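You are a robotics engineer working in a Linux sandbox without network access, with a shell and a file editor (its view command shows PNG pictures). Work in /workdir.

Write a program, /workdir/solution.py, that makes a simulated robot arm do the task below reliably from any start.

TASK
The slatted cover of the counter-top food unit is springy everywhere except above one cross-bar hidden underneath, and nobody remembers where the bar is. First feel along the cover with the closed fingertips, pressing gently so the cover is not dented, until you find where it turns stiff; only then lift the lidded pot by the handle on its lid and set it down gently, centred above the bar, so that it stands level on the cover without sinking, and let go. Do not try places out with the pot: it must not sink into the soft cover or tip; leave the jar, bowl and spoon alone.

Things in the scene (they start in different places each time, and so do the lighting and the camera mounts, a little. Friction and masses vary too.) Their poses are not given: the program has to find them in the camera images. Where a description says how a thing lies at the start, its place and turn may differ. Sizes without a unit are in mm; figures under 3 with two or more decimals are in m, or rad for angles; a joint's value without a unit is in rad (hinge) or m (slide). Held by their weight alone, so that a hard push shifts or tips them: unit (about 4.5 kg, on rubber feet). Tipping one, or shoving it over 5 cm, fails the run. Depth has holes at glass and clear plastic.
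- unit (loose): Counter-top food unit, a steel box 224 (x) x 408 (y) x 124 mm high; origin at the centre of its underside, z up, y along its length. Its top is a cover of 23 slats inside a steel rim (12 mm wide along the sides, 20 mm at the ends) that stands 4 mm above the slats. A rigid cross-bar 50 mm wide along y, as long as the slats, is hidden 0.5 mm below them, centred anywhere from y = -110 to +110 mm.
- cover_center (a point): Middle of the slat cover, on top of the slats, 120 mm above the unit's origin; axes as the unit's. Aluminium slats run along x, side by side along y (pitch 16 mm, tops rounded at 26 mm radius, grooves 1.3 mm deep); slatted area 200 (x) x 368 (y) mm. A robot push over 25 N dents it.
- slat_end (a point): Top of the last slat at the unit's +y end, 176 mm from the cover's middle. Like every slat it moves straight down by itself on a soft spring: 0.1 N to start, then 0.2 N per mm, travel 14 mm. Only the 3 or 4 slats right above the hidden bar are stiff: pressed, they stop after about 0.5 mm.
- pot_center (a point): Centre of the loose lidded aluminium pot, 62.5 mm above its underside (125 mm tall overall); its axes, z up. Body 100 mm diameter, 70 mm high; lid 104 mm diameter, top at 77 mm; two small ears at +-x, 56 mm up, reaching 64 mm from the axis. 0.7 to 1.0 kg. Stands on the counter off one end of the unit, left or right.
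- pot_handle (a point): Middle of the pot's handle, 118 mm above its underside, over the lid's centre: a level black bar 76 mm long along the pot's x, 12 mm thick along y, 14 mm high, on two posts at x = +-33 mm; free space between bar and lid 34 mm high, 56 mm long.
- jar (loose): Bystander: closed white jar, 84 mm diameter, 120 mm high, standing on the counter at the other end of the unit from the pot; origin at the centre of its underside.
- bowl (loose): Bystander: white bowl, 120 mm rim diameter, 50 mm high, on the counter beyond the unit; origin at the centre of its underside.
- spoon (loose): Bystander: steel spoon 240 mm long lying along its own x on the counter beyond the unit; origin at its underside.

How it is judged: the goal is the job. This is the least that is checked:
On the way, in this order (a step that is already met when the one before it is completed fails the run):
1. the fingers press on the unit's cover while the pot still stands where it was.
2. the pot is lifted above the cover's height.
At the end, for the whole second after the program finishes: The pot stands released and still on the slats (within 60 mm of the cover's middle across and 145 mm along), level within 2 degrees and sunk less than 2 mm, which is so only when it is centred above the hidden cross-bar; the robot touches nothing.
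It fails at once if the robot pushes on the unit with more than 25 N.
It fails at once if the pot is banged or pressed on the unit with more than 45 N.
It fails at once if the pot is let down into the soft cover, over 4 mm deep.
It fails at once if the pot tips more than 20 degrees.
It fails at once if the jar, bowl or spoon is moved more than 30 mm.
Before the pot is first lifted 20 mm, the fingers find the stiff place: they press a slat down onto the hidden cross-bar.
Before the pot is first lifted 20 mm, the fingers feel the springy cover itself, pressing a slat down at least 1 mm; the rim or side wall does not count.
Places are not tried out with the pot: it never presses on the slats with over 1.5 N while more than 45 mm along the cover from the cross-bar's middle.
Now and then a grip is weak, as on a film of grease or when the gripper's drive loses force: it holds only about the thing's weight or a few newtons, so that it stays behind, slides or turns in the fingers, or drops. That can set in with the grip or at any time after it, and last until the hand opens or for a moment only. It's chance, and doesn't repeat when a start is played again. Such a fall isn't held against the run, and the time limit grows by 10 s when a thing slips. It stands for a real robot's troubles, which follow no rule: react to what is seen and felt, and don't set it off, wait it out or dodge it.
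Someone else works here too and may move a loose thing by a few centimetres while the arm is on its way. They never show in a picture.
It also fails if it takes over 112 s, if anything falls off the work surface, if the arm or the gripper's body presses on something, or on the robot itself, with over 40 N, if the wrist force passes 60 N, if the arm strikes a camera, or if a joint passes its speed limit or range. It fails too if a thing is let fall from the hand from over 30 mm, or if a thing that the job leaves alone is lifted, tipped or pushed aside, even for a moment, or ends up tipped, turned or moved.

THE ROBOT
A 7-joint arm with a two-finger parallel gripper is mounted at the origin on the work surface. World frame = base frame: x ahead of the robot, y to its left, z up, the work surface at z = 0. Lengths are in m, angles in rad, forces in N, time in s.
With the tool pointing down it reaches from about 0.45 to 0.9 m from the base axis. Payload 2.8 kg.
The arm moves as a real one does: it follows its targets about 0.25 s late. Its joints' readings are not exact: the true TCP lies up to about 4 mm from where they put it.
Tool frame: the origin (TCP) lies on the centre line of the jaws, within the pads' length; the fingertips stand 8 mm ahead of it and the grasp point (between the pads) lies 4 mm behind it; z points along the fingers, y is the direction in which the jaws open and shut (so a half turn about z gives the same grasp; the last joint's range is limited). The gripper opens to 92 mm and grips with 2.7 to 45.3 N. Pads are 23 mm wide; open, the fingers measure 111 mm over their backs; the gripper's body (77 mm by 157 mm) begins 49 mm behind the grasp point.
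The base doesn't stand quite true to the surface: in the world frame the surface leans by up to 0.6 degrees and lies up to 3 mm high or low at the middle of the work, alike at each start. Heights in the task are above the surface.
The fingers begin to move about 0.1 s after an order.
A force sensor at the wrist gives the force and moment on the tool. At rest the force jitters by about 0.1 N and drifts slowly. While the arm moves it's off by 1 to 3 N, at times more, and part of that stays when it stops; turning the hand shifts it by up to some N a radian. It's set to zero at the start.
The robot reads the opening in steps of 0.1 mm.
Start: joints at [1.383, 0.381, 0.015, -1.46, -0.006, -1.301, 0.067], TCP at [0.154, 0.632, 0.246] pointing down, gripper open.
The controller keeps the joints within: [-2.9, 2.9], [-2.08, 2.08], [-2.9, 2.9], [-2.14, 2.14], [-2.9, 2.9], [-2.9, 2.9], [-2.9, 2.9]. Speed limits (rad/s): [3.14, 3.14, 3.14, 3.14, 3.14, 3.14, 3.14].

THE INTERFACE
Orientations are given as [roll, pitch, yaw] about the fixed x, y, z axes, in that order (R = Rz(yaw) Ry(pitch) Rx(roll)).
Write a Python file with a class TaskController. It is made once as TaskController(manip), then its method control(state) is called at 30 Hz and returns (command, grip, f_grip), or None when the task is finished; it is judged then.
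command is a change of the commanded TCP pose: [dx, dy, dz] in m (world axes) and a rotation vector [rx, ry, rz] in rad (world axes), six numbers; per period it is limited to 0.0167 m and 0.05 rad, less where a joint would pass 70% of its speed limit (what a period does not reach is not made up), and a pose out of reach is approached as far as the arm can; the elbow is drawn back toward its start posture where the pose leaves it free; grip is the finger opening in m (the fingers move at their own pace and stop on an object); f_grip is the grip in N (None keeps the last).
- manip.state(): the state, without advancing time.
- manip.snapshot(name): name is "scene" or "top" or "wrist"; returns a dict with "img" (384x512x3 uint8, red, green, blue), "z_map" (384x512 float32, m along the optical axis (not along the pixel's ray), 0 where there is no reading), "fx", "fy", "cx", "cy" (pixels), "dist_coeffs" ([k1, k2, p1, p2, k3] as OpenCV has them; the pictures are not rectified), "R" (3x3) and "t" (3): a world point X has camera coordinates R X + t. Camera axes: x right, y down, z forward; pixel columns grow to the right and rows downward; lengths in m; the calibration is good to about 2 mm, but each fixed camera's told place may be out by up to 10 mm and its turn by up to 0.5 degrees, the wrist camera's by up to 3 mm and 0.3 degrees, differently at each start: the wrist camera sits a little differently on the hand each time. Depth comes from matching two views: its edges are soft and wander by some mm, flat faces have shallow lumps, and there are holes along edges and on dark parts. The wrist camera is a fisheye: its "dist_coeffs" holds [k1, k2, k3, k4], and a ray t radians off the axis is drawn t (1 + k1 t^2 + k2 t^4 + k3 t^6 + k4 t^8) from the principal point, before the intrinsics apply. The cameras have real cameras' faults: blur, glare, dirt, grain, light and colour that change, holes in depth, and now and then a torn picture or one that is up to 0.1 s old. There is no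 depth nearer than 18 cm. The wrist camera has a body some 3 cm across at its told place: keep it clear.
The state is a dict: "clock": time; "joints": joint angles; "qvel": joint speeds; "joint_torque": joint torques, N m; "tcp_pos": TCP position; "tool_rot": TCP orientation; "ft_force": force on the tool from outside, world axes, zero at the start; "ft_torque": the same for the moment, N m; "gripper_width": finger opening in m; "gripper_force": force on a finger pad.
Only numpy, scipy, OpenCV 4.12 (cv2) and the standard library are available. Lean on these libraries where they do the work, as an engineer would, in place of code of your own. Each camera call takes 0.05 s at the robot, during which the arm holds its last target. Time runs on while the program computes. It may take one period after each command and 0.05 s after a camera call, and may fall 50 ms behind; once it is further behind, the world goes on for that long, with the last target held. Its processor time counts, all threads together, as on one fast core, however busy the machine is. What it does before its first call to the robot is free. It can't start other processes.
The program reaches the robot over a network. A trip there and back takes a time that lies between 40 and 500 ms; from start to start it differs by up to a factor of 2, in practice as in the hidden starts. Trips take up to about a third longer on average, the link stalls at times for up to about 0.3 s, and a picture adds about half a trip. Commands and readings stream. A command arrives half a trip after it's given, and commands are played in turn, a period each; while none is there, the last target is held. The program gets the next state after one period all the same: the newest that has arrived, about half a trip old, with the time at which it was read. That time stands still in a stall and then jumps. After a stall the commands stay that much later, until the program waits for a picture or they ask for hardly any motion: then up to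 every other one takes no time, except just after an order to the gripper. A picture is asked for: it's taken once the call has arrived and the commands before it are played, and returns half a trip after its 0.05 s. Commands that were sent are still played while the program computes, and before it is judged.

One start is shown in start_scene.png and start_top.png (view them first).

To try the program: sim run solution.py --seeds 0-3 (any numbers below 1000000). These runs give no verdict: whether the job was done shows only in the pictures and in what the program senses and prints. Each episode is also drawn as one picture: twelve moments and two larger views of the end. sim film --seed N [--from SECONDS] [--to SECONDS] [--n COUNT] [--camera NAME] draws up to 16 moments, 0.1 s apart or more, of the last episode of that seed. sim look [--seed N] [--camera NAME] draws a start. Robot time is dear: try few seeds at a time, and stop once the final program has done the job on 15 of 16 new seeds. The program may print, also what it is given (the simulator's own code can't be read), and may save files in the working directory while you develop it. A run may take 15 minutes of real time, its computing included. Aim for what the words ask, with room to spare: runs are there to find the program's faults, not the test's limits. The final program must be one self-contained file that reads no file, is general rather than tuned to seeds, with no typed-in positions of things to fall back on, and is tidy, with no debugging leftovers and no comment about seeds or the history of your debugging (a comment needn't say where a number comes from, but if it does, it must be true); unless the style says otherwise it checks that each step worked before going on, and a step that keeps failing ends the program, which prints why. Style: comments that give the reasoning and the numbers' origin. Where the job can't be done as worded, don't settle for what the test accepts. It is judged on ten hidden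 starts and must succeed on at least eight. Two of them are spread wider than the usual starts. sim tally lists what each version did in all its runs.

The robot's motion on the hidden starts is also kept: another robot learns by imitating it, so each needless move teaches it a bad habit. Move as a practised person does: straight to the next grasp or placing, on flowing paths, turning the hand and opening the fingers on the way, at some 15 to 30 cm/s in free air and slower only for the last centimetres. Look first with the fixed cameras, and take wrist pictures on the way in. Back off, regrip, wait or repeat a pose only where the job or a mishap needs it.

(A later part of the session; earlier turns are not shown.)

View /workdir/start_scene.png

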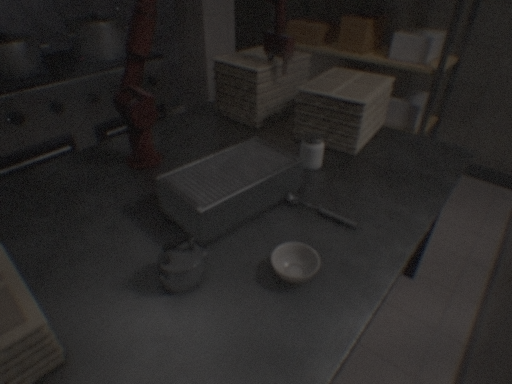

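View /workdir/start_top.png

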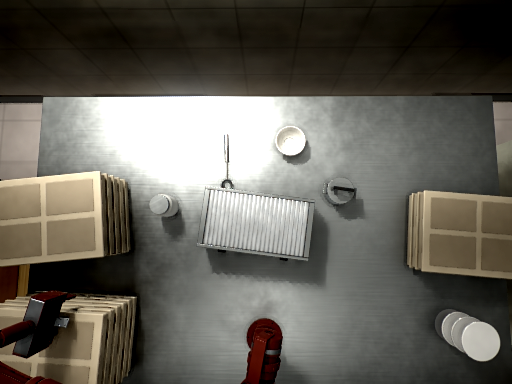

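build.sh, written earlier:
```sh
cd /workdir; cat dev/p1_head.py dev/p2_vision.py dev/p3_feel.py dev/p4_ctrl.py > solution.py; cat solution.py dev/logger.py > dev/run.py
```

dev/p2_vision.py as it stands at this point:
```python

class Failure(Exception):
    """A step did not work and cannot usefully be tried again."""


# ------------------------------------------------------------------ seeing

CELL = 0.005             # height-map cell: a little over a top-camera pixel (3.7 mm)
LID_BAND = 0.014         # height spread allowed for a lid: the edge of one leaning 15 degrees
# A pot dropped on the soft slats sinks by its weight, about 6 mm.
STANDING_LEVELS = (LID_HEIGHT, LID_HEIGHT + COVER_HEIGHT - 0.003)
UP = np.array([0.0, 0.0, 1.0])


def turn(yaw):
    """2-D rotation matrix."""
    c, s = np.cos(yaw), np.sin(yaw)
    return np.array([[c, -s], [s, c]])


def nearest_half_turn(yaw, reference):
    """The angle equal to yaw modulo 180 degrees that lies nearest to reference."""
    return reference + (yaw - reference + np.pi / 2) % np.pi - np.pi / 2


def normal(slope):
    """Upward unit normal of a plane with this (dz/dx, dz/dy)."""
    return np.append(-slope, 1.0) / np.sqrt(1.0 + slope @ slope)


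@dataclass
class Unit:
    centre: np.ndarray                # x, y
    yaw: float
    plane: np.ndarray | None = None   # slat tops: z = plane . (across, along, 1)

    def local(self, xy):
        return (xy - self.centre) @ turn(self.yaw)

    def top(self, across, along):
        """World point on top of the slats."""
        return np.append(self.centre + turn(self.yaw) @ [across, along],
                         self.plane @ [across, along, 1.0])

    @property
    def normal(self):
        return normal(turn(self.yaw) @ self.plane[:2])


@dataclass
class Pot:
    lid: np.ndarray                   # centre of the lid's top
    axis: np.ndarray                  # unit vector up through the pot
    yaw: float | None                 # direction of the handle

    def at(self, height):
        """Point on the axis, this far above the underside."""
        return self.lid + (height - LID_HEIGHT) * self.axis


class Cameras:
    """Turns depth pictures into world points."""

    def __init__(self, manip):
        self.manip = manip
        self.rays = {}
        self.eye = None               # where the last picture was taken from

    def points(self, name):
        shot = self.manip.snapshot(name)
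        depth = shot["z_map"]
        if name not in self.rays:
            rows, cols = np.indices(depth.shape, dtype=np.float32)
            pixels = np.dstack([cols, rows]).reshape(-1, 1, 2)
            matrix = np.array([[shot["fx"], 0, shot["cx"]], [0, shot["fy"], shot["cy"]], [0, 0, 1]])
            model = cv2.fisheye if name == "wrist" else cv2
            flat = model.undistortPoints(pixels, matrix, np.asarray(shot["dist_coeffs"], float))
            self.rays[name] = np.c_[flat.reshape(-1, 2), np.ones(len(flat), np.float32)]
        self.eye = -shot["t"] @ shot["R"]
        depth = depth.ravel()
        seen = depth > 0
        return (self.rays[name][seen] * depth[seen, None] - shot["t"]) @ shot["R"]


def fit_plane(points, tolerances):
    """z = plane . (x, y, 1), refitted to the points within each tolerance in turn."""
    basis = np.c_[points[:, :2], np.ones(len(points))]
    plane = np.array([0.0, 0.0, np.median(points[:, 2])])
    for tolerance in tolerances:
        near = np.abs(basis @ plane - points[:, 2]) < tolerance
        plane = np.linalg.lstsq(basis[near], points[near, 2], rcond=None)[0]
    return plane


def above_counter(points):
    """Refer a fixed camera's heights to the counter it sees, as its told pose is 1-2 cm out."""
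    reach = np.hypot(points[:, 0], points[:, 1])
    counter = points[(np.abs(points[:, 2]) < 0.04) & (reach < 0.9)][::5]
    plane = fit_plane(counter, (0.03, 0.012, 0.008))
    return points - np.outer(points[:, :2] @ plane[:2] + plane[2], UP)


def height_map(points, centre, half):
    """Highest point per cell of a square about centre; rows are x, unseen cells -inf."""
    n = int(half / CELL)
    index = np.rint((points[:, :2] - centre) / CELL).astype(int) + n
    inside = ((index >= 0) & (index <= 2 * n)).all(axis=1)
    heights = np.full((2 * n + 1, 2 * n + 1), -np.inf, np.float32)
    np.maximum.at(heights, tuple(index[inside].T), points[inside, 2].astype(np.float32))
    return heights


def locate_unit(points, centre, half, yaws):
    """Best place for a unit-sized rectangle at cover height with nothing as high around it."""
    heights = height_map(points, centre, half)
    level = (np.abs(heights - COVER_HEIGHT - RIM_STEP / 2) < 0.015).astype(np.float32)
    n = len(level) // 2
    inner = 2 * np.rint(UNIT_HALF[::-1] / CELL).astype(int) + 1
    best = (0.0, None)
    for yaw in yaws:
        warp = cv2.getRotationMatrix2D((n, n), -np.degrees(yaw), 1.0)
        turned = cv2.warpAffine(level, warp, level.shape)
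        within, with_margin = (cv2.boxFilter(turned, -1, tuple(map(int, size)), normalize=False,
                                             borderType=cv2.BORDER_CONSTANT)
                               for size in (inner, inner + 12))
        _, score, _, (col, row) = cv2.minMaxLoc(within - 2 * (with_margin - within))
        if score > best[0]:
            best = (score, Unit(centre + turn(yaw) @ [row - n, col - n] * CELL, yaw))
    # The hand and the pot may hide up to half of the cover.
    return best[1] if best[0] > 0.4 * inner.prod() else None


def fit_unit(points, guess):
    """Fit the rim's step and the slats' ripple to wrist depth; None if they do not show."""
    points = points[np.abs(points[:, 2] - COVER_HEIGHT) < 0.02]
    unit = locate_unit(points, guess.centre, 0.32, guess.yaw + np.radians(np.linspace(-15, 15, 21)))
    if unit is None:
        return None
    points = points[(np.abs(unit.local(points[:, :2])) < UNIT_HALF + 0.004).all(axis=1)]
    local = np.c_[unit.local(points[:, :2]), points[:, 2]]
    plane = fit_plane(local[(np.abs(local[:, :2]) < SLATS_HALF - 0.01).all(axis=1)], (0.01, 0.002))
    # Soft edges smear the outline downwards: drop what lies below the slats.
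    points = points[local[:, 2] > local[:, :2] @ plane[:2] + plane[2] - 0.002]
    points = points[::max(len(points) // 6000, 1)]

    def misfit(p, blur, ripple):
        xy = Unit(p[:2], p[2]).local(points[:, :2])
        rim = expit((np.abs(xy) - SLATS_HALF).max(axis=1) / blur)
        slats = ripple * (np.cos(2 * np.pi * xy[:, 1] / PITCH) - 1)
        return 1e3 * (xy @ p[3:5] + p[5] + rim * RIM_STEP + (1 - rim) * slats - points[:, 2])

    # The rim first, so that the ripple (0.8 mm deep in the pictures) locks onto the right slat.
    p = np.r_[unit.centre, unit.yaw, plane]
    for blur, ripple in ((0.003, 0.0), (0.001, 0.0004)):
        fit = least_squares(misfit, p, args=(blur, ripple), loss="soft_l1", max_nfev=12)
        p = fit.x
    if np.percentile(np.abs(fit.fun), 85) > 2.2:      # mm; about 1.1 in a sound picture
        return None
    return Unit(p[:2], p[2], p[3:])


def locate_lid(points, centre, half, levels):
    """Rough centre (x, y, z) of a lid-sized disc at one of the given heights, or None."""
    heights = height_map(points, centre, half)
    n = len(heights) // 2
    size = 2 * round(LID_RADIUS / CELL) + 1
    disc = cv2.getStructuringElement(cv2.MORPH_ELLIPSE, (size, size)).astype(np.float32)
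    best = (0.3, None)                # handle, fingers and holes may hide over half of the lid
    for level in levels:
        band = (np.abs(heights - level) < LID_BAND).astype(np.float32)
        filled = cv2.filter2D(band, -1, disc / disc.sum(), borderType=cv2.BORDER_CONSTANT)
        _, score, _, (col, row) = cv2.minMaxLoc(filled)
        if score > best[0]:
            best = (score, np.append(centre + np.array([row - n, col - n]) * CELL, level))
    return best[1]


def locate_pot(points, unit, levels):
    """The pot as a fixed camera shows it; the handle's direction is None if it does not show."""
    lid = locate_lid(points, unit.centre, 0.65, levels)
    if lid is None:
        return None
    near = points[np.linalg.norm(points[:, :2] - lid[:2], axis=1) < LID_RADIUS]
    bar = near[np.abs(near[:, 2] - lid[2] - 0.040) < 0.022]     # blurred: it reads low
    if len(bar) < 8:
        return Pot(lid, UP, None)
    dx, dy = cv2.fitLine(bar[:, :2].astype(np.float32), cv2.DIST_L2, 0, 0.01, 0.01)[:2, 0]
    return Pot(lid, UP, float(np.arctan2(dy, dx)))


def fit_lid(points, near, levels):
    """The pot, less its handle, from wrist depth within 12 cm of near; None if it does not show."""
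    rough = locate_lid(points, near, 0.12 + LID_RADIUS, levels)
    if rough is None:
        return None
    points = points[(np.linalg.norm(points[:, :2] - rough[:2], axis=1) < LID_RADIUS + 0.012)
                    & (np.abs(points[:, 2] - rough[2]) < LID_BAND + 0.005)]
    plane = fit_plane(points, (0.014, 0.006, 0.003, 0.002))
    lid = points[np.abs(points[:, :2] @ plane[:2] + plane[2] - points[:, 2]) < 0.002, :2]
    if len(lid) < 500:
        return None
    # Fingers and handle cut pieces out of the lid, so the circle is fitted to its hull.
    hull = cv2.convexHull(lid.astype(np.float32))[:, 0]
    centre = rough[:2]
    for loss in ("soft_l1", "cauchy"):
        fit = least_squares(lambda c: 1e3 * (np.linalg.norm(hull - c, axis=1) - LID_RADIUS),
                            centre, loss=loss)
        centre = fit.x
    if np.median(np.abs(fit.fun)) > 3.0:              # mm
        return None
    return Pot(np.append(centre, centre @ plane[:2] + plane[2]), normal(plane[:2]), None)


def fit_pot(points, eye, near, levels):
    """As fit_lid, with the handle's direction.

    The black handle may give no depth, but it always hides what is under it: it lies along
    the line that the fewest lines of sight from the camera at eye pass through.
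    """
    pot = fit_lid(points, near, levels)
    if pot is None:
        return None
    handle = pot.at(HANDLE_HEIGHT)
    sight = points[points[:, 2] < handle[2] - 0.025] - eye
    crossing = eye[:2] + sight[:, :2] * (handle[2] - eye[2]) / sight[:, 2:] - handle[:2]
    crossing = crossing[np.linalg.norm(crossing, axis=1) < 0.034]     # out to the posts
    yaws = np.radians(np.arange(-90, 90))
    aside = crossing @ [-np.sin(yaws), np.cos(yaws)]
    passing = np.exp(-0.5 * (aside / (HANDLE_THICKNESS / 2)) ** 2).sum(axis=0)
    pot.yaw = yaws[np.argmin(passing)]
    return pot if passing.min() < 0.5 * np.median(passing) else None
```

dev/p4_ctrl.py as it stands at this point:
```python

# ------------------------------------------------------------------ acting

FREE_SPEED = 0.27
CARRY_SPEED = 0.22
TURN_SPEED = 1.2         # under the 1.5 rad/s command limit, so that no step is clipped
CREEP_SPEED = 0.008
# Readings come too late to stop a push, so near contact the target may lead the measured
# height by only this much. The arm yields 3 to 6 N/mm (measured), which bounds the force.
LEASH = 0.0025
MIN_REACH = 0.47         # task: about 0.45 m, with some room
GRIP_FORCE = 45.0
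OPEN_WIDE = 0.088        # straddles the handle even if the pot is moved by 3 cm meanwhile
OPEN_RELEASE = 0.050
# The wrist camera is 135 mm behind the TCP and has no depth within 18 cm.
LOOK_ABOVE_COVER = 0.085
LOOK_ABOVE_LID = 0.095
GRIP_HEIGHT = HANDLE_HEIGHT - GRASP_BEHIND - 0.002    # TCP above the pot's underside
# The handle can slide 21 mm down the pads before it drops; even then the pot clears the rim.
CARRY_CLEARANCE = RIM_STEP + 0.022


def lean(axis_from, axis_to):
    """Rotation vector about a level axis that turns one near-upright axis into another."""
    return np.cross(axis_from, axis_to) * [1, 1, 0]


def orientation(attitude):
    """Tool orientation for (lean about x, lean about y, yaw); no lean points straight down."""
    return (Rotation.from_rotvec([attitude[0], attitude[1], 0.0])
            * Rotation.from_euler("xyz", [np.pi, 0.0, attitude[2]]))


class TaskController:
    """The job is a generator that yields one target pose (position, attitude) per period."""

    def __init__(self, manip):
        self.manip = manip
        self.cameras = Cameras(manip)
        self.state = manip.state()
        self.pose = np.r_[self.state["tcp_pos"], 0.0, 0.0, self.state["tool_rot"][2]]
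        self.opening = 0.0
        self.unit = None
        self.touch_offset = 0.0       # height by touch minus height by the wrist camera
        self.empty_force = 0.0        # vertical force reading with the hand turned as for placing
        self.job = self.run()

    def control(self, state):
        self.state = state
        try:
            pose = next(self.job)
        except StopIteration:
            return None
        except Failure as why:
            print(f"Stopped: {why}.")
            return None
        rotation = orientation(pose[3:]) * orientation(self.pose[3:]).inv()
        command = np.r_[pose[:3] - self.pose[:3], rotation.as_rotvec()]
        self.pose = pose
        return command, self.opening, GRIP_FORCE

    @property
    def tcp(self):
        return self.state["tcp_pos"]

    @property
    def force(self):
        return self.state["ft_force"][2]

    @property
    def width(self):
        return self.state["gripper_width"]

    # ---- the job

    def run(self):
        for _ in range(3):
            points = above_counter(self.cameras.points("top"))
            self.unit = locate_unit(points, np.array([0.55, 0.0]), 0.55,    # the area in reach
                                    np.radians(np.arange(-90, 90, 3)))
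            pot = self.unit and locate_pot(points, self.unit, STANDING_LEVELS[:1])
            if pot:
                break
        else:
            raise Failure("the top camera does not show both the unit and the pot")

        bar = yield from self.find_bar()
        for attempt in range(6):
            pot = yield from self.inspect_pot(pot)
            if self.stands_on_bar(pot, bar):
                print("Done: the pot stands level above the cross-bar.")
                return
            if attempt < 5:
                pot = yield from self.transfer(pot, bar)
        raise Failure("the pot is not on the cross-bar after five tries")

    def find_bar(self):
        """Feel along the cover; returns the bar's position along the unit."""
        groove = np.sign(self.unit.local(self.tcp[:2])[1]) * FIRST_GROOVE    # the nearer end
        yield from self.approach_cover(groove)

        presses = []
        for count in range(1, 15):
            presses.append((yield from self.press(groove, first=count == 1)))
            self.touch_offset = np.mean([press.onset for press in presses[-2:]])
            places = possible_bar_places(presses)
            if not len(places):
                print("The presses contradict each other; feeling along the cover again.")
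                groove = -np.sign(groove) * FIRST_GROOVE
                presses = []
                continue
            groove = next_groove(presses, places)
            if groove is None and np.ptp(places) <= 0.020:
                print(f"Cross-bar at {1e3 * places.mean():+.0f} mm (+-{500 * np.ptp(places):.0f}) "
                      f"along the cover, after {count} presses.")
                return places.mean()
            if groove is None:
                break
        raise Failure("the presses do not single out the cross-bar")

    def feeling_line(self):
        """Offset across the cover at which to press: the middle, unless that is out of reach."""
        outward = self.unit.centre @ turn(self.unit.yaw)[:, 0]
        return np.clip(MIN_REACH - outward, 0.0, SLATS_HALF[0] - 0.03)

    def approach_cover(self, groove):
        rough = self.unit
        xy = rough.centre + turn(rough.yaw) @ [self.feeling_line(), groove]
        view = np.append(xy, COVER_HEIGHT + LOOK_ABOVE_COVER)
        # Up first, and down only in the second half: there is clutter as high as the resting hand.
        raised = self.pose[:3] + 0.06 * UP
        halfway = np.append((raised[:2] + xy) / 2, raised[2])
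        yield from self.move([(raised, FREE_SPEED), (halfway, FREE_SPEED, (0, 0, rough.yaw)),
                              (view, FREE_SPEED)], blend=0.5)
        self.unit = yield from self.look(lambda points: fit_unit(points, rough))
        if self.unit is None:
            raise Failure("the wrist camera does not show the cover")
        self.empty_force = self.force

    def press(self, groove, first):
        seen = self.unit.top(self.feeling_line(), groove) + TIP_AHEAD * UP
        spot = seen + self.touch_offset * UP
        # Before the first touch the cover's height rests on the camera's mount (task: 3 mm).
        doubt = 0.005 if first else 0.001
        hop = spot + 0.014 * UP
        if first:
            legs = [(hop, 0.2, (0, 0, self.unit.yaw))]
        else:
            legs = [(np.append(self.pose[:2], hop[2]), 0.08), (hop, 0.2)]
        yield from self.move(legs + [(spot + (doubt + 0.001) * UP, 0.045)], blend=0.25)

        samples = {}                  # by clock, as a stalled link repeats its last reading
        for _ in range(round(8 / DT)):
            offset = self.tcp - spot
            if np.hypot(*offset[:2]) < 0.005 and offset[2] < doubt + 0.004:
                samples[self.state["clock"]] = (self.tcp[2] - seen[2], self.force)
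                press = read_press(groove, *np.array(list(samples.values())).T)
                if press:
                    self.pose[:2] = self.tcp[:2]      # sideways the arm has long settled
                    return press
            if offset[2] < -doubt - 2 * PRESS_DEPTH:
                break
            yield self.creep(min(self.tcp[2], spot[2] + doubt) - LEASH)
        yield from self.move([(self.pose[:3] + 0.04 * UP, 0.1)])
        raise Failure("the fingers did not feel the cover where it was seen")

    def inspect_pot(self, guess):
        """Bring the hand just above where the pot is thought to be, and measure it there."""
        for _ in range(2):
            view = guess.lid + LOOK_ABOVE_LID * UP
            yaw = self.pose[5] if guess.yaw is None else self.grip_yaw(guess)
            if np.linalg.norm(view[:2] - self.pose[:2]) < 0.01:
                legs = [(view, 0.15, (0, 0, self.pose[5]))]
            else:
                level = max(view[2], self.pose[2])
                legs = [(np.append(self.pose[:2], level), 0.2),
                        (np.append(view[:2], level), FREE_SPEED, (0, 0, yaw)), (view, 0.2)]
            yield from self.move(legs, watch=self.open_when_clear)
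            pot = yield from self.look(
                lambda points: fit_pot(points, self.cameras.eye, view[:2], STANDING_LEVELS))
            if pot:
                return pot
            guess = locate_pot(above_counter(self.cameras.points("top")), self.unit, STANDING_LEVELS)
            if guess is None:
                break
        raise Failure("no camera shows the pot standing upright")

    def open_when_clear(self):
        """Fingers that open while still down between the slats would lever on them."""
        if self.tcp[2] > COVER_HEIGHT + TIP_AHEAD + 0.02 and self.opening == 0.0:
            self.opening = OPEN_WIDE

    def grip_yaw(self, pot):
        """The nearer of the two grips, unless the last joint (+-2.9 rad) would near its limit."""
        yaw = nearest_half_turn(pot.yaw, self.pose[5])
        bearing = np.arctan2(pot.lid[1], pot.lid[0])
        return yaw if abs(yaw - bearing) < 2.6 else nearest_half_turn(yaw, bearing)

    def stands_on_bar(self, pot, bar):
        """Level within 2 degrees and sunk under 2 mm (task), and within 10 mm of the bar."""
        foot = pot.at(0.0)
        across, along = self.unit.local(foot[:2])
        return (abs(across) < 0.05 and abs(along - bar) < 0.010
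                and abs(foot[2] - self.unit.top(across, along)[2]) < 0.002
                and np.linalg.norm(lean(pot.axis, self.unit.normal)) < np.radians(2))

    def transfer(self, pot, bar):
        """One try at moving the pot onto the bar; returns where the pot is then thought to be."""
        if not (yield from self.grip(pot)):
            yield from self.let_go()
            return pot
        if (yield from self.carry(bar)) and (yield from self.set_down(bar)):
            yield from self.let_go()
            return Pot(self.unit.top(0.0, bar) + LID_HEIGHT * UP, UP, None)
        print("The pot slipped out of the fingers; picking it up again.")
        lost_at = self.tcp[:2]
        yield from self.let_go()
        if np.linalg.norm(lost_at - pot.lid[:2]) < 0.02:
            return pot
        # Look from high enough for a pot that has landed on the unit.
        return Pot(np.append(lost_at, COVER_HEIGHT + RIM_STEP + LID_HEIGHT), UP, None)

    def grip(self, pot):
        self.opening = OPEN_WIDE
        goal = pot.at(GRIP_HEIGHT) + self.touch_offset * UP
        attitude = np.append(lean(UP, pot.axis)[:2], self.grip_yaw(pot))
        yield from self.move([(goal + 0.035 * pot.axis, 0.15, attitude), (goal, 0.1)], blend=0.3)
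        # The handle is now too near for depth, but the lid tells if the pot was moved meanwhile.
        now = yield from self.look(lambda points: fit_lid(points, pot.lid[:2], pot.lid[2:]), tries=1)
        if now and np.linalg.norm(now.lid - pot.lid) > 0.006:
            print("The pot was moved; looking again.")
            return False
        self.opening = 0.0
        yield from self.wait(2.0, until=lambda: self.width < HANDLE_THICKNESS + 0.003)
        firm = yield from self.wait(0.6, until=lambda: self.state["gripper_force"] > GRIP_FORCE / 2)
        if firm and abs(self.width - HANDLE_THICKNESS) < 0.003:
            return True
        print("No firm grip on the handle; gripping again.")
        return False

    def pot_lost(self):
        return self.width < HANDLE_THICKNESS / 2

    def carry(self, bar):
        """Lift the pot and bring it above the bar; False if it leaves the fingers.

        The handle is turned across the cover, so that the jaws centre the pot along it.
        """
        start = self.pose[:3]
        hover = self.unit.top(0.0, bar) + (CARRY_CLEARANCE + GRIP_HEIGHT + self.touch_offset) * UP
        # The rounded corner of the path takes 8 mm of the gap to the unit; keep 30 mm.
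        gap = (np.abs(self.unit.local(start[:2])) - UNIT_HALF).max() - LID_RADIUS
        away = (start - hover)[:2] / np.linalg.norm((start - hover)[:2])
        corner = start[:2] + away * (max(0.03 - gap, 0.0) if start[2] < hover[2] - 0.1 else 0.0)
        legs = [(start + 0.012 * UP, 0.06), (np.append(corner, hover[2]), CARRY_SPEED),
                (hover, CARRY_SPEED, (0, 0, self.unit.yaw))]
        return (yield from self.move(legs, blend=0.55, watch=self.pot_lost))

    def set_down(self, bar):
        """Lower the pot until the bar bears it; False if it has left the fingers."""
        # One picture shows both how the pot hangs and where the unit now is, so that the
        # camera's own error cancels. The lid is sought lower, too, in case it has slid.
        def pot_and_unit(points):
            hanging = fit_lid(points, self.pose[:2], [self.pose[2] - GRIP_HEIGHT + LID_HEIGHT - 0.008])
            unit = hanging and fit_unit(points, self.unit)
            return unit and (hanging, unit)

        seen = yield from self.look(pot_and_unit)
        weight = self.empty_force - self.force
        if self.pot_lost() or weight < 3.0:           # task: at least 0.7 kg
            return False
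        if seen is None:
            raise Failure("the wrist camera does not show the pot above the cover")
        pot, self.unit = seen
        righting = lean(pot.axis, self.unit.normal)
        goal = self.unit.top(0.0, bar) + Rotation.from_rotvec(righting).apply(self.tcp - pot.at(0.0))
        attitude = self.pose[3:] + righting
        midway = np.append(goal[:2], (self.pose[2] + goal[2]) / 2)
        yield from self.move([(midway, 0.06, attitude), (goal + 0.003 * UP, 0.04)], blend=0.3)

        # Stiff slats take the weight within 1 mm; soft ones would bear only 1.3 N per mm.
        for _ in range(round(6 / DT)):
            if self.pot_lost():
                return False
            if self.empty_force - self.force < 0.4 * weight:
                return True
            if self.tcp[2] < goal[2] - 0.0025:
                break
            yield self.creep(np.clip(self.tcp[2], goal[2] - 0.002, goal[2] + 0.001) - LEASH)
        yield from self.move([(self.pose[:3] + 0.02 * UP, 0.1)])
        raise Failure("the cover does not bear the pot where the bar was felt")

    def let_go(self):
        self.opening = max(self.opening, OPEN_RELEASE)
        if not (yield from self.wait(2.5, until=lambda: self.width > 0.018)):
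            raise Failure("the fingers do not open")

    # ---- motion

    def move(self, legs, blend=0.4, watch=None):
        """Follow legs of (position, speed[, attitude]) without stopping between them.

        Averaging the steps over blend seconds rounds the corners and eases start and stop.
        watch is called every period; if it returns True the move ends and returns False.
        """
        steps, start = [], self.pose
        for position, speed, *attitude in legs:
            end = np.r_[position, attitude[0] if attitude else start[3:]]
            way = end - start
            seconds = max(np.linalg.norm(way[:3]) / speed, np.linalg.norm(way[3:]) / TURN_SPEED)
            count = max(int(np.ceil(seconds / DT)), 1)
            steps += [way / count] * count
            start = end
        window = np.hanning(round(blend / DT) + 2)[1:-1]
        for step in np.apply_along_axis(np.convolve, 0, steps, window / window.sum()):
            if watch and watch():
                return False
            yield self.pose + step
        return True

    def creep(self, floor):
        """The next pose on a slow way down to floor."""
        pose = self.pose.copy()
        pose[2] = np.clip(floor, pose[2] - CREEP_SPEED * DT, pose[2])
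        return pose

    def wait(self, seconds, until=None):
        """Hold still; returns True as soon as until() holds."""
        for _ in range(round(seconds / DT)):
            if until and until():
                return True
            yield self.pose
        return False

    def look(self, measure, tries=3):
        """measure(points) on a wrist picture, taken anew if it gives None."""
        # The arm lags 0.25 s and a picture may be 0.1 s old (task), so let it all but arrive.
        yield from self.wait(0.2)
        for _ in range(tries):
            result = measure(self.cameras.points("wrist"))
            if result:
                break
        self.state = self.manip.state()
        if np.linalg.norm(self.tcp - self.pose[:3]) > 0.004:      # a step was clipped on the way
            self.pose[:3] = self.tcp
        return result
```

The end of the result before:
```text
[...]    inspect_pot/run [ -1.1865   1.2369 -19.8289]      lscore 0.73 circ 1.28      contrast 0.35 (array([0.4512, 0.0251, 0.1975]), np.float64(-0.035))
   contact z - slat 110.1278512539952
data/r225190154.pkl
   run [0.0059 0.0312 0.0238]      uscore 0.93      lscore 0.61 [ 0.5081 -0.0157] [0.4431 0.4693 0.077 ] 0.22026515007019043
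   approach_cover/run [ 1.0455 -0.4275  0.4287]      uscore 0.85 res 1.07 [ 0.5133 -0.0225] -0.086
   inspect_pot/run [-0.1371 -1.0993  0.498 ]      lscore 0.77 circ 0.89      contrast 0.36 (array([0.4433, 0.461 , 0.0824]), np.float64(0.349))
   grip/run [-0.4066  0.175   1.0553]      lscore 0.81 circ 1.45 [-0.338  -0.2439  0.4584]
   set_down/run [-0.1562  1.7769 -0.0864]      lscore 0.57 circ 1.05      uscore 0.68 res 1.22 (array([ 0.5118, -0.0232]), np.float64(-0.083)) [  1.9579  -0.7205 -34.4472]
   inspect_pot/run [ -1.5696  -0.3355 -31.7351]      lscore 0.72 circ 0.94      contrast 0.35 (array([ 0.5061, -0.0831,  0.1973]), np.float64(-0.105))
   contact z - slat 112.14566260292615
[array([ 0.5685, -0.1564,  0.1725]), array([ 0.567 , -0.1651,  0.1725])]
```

```bash
cd /workdir; python3 - <<'E'
def rep(s,a,b):
    assert a in s,a
    return s.replace(a,b)
s=open('dev/p2_vision.py').read()
s=rep(s,"(HANDLE_THICKNESS / 2)","(HANDLE_THICKNESS / 3)"); s=rep(s,"< 0.5 * np.median","< 0.6 * np.median")
open('dev/p2_vision.py','w').write(s)
s=open('dev/p4_ctrl.py').read()
s=rep(s,'''        if np.linalg.norm(self.tcp - self.pose[:3]) > 0.004:      # a step was clipped on the way
''','''        # After a stall the newest reading may still be one of the arm on its way.
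        resting = yield from self.wait(1.0, until=lambda: np.abs(self.state["qvel"]).max() < 0.04)
        if resting and np.linalg.norm(self.tcp - self.pose[:3]) > 0.005:      # a step was clipped
''')
s=rep(s,"pot.lid) > 0.006","pot.lid) > 0.007")
open('dev/p4_ctrl.py','w').write(s)
E
sh dev/build.sh; python3 dev/t4.py | grep -o "contrast.*"
python3 - <<'E'
import pickle,glob,numpy as np
for f in glob.glob('/workdir/data/r*.pkl'):
    L,S=pickle.load(open(f,'rb')); print([round(float(np.abs(L[i+1]['qvel']).max()),3) for n,t,i,s in S if i+1<len(L)])
E
cat > dev/slip.py <<'E'

_L=TaskController
class TaskController(_L):
    t0=None; over=False
    def control(s,st):
        weak=s.t0 is not None and not s.over
        if weak: st=dict(st,gripper_force=45. if st['gripper_force']>0 else 0.)
        r=_L.control(s,st)
        if r is None: return r
        tag=s.log[-1]['tag']; p=st['tcp_pos']
        if s.t0 is None and 'transfer' in tag:
            al=abs(s.unit.local(p[:2])[1])
            if {'A':'grip/wait' in tag,'B':'carry' in tag and p[2]>.14,'C':'carry' in tag and al<.19,'D':'carry' in tag and al<.26,'E':'carry' in tag and al<.275}[MODE]:
                s.t0=0; print('  WEAK',MODE,st['clock'],p)
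        if s.t0 is not None and not s.over:
            s.t0+=1
            if r[1]>0 or (MODE=='D' and s.t0>3): s.over=True
            else: return r[0],r[1],2.7
        return r
E
for m in A B C D; do (cat dev/run.py; echo "MODE='$m'"; cat dev/slip.py) > dev/slip$m.py; done
sim run dev/slipA.py --seeds 20; sim run dev/slipB.py --seeds 21; sim run dev/slipC.py --seeds 10;  sim run dev/slipD.py --seeds 23
```

```text
contrast 0.06 (array([ 0.5096, -0.4023,  0.0773]), np.float64(-1.03))
contrast 0.16 (array([0.5966, 0.0954, 0.201 ]), np.float64(0.192))
contrast 0.18 (array([0.4609, 0.4709, 0.0816]), np.float64(-0.017))
contrast 0.13 (array([ 0.6575, -0.1294,  0.1963]), np.float64(0.122))
contrast 0.19 (array([ 0.5817, -0.2908,  0.0752]), np.float64(-0.471))
contrast 0.13 (array([0.4512, 0.0251, 0.1975]), np.float64(-0.035))
contrast 0.13 (array([0.4433, 0.461 , 0.0824]), np.float64(0.349))
contrast 0.13 (array([ 0.5061, -0.0831,  0.1973]), np.float64(-0.105))
[0.001, 0.015, 0.032, 0.024, 0.022]
[0.001, 0.035, 0.079, 0.042, 0.054]
[0.001, 0.022, 0.039, 0.036, 0.025]
[0.001, 0.03, 0.048, 0.032, 0.023]
seed 20: ran (39.29 s, 0.18 s of it while the program computed)
  peaks (forces smoothed over 0.04 s; joint_speed as a share of its limit): {'wrist_N': 10.75, 'joint_speed': 0.47}; upsets: ['pot was moved 26 mm at 21.7 s']
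  printed:
      press 72 onset -2.75 give 4.10 soft -> -115..28
      press -8 onset -2.57 give 4.20 soft -> -115..-52
      press -88 onset -2.54 give 0.40 STOP -> -115..-52
      press -40 onset -2.28 give 4.10 soft -> -115..-84
      press -56 onset -2.30 give 1.30 STOP -> -98..-85
      press -136 onset -2.28 give 2.20 STOP -> -96..-93
    Cross-bar at -94 mm (+-2) along the cover, after 6 presses.
      t=22.9 pot [ 0.4298 -0.4388  0.0779] yaw 0.33 across -163.0 along-bar -386.3 h -118.84 tilt 0.62
      WEAK A 24.0167 [ 0.42965839 -0.44022228  0.13016248]
    The pot slipped out of the fingers; picking it up again.
      t=27.7 pot [ 0.4282 -0.4379  0.0779] yaw 0.30 across -164.3 along-bar -385.3 h -118.86 tilt 0.52
      t=37.9 pot [ 0.5793 -0.0492  0.2009] yaw 0.00 across -3.8 along-bar 1.6 h -0.76 tilt 0.11
    Done: the pot stands level above the cross-bar.
      log 225393808 unit Unit(centre=array([0.58116859, 0.04434132]), yaw=np.float64(0.02004432078466298), plane=array([0.00106848, 0.00794278, 0.1254066 ]))
seed 20 drawn, picture: /workdir/pics/film_13_20.png
1 run
seed 21: ran (40.42 s, 0.24 s of it while the program computed)
  peaks (forces smoothed over 0.04 s; joint_speed as a share of its limit): {'wrist_N': 12.02, 'joint_speed': 0.59}
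  printed:
      press 72 onset -0.44 give 4.10 soft -> -115..28
      press -8 onset -0.24 give 4.10 soft -> -115..-52
      press -88 onset -1.05 give 0.40 STOP -> -115..-52
      press -40 onset 0.08 give 4.10 soft -> -115..-84
      press -56 onset -0.88 give 4.10 soft -> -115..-100
      press -72 onset -0.54 give 1.00 STOP -> -113..-100
    Cross-bar at -107 mm (+-6) along the cover, after 6 presses.
      t=23.9 pot [ 0.4265 -0.3107  0.0764] yaw 0.70 across -181.2 along-bar -215.4 h -120.67 tilt 0.27
      WEAK B 27.075 [ 0.42503102 -0.30952117  0.14201552]
    The pot slipped out of the fingers; picking it up again.
      t=29.7 pot [ 0.404  -0.2809  0.0763] yaw 0.82 across -199.4 along-bar -182.8 h -120.90 tilt 0.29
      t=39.0 pot [ 0.5722 -0.0716  0.1983] yaw 0.12 across -2.0 along-bar 2.2 h -0.43 tilt 0.07
    Done: the pot stands level above the cross-bar.
      log 225461050 unit Unit(centre=array([0.55993957, 0.03223029]), yaw=np.float64(0.13933576283570373), plane=array([0.00543758, 0.00199045, 0.12192366]))
seed 21 drawn, picture: /workdir/pics/film_14_21.png
1 run
seed 10: ran (40.05 s, 0.05 s of it while the program computed)
  peaks (forces smoothed over 0.04 s; joint_speed as a share of its limit): {'wrist_N': 10.29, 'joint_speed': 0.23}
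  printed:
      press 72 onset 1.49 give 4.10 soft -> -115..28
      press -8 onset 1.78 give 4.10 soft -> -115..-52
      press -88 onset 1.55 give 0.40 STOP -> -115..-52
      press -40 onset 1.85 give 4.10 soft -> -115..-84
      press -56 onset 1.24 give 2.50 STOP -> -101..-97
    Cross-bar at -99 mm (+-2) along the cover, after 5 presses.
      t=22.8 pot [0.4628 0.4718 0.0816] yaw -0.03 across -127.5 along-bar 617.3 h -120.13 tilt 0.28
      WEAK C 27.9333 [0.56829489 0.15146011 0.26003238]
    The pot slipped out of the fingers; picking it up again.
      t=30.6 pot [0.5947 0.0719 0.193 ] yaw 0.03 across -42.4 along-bar 204.6 h -5.15 tilt 0.05
      t=38.7 pot [ 0.6579 -0.1267  0.1963] yaw 0.12 across -0.6 along-bar 0.6 h -0.49 tilt 0.02
    Done: the pot stands level above the cross-bar.
      log 225523121 unit Unit(centre=array([ 0.64744505, -0.02830315]), yaw=np.float64(0.11465060852849755), plane=array([0.00376771, 0.00753504, 0.12055125]))
seed 10 drawn, picture: /workdir/pics/film_15_10.png
1 run
seed 23: ran (26.21 s, 0.15 s of it while the program computed)
  peaks (forces smoothed over 0.04 s; joint_speed as a share of its limit): {'wrist_N': 13.36, 'joint_speed': 0.22}; upsets: ['pot was moved 27 mm at 16.3 s']
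  printed:
      press 72 onset -1.78 give 2.30 STOP -> 27..115
      press -8 onset -1.90 give 1.10 STOP -> 28..32
      press 24 onset -1.57 give 0.80 STOP -> 28..32
      press -24 onset -1.28 give 4.10 soft -> 28..32
    Cross-bar at +30 mm (+-2) along the cover, after 4 presses.
      t=17.7 pot [ 0.4311 -0.3404  0.0772] yaw -0.72 across -77.9 along-bar -349.0 h -121.09 tilt 0.16
      WEAK D 21.675 [ 0.44051217 -0.27290932  0.25966615]
    The pot slipped out of the fingers; picking it up again.
    Stopped: no camera shows the pot standing upright.
      log 225567950 unit Unit(centre=array([ 0.47186445, -0.01426655]), yaw=np.float64(0.11499837926089698), plane=array([0.00223418, 0.00599546, 0.12332447]))
seed 23 drawn, picture: /workdir/pics/film_16_23.png
1 run
```

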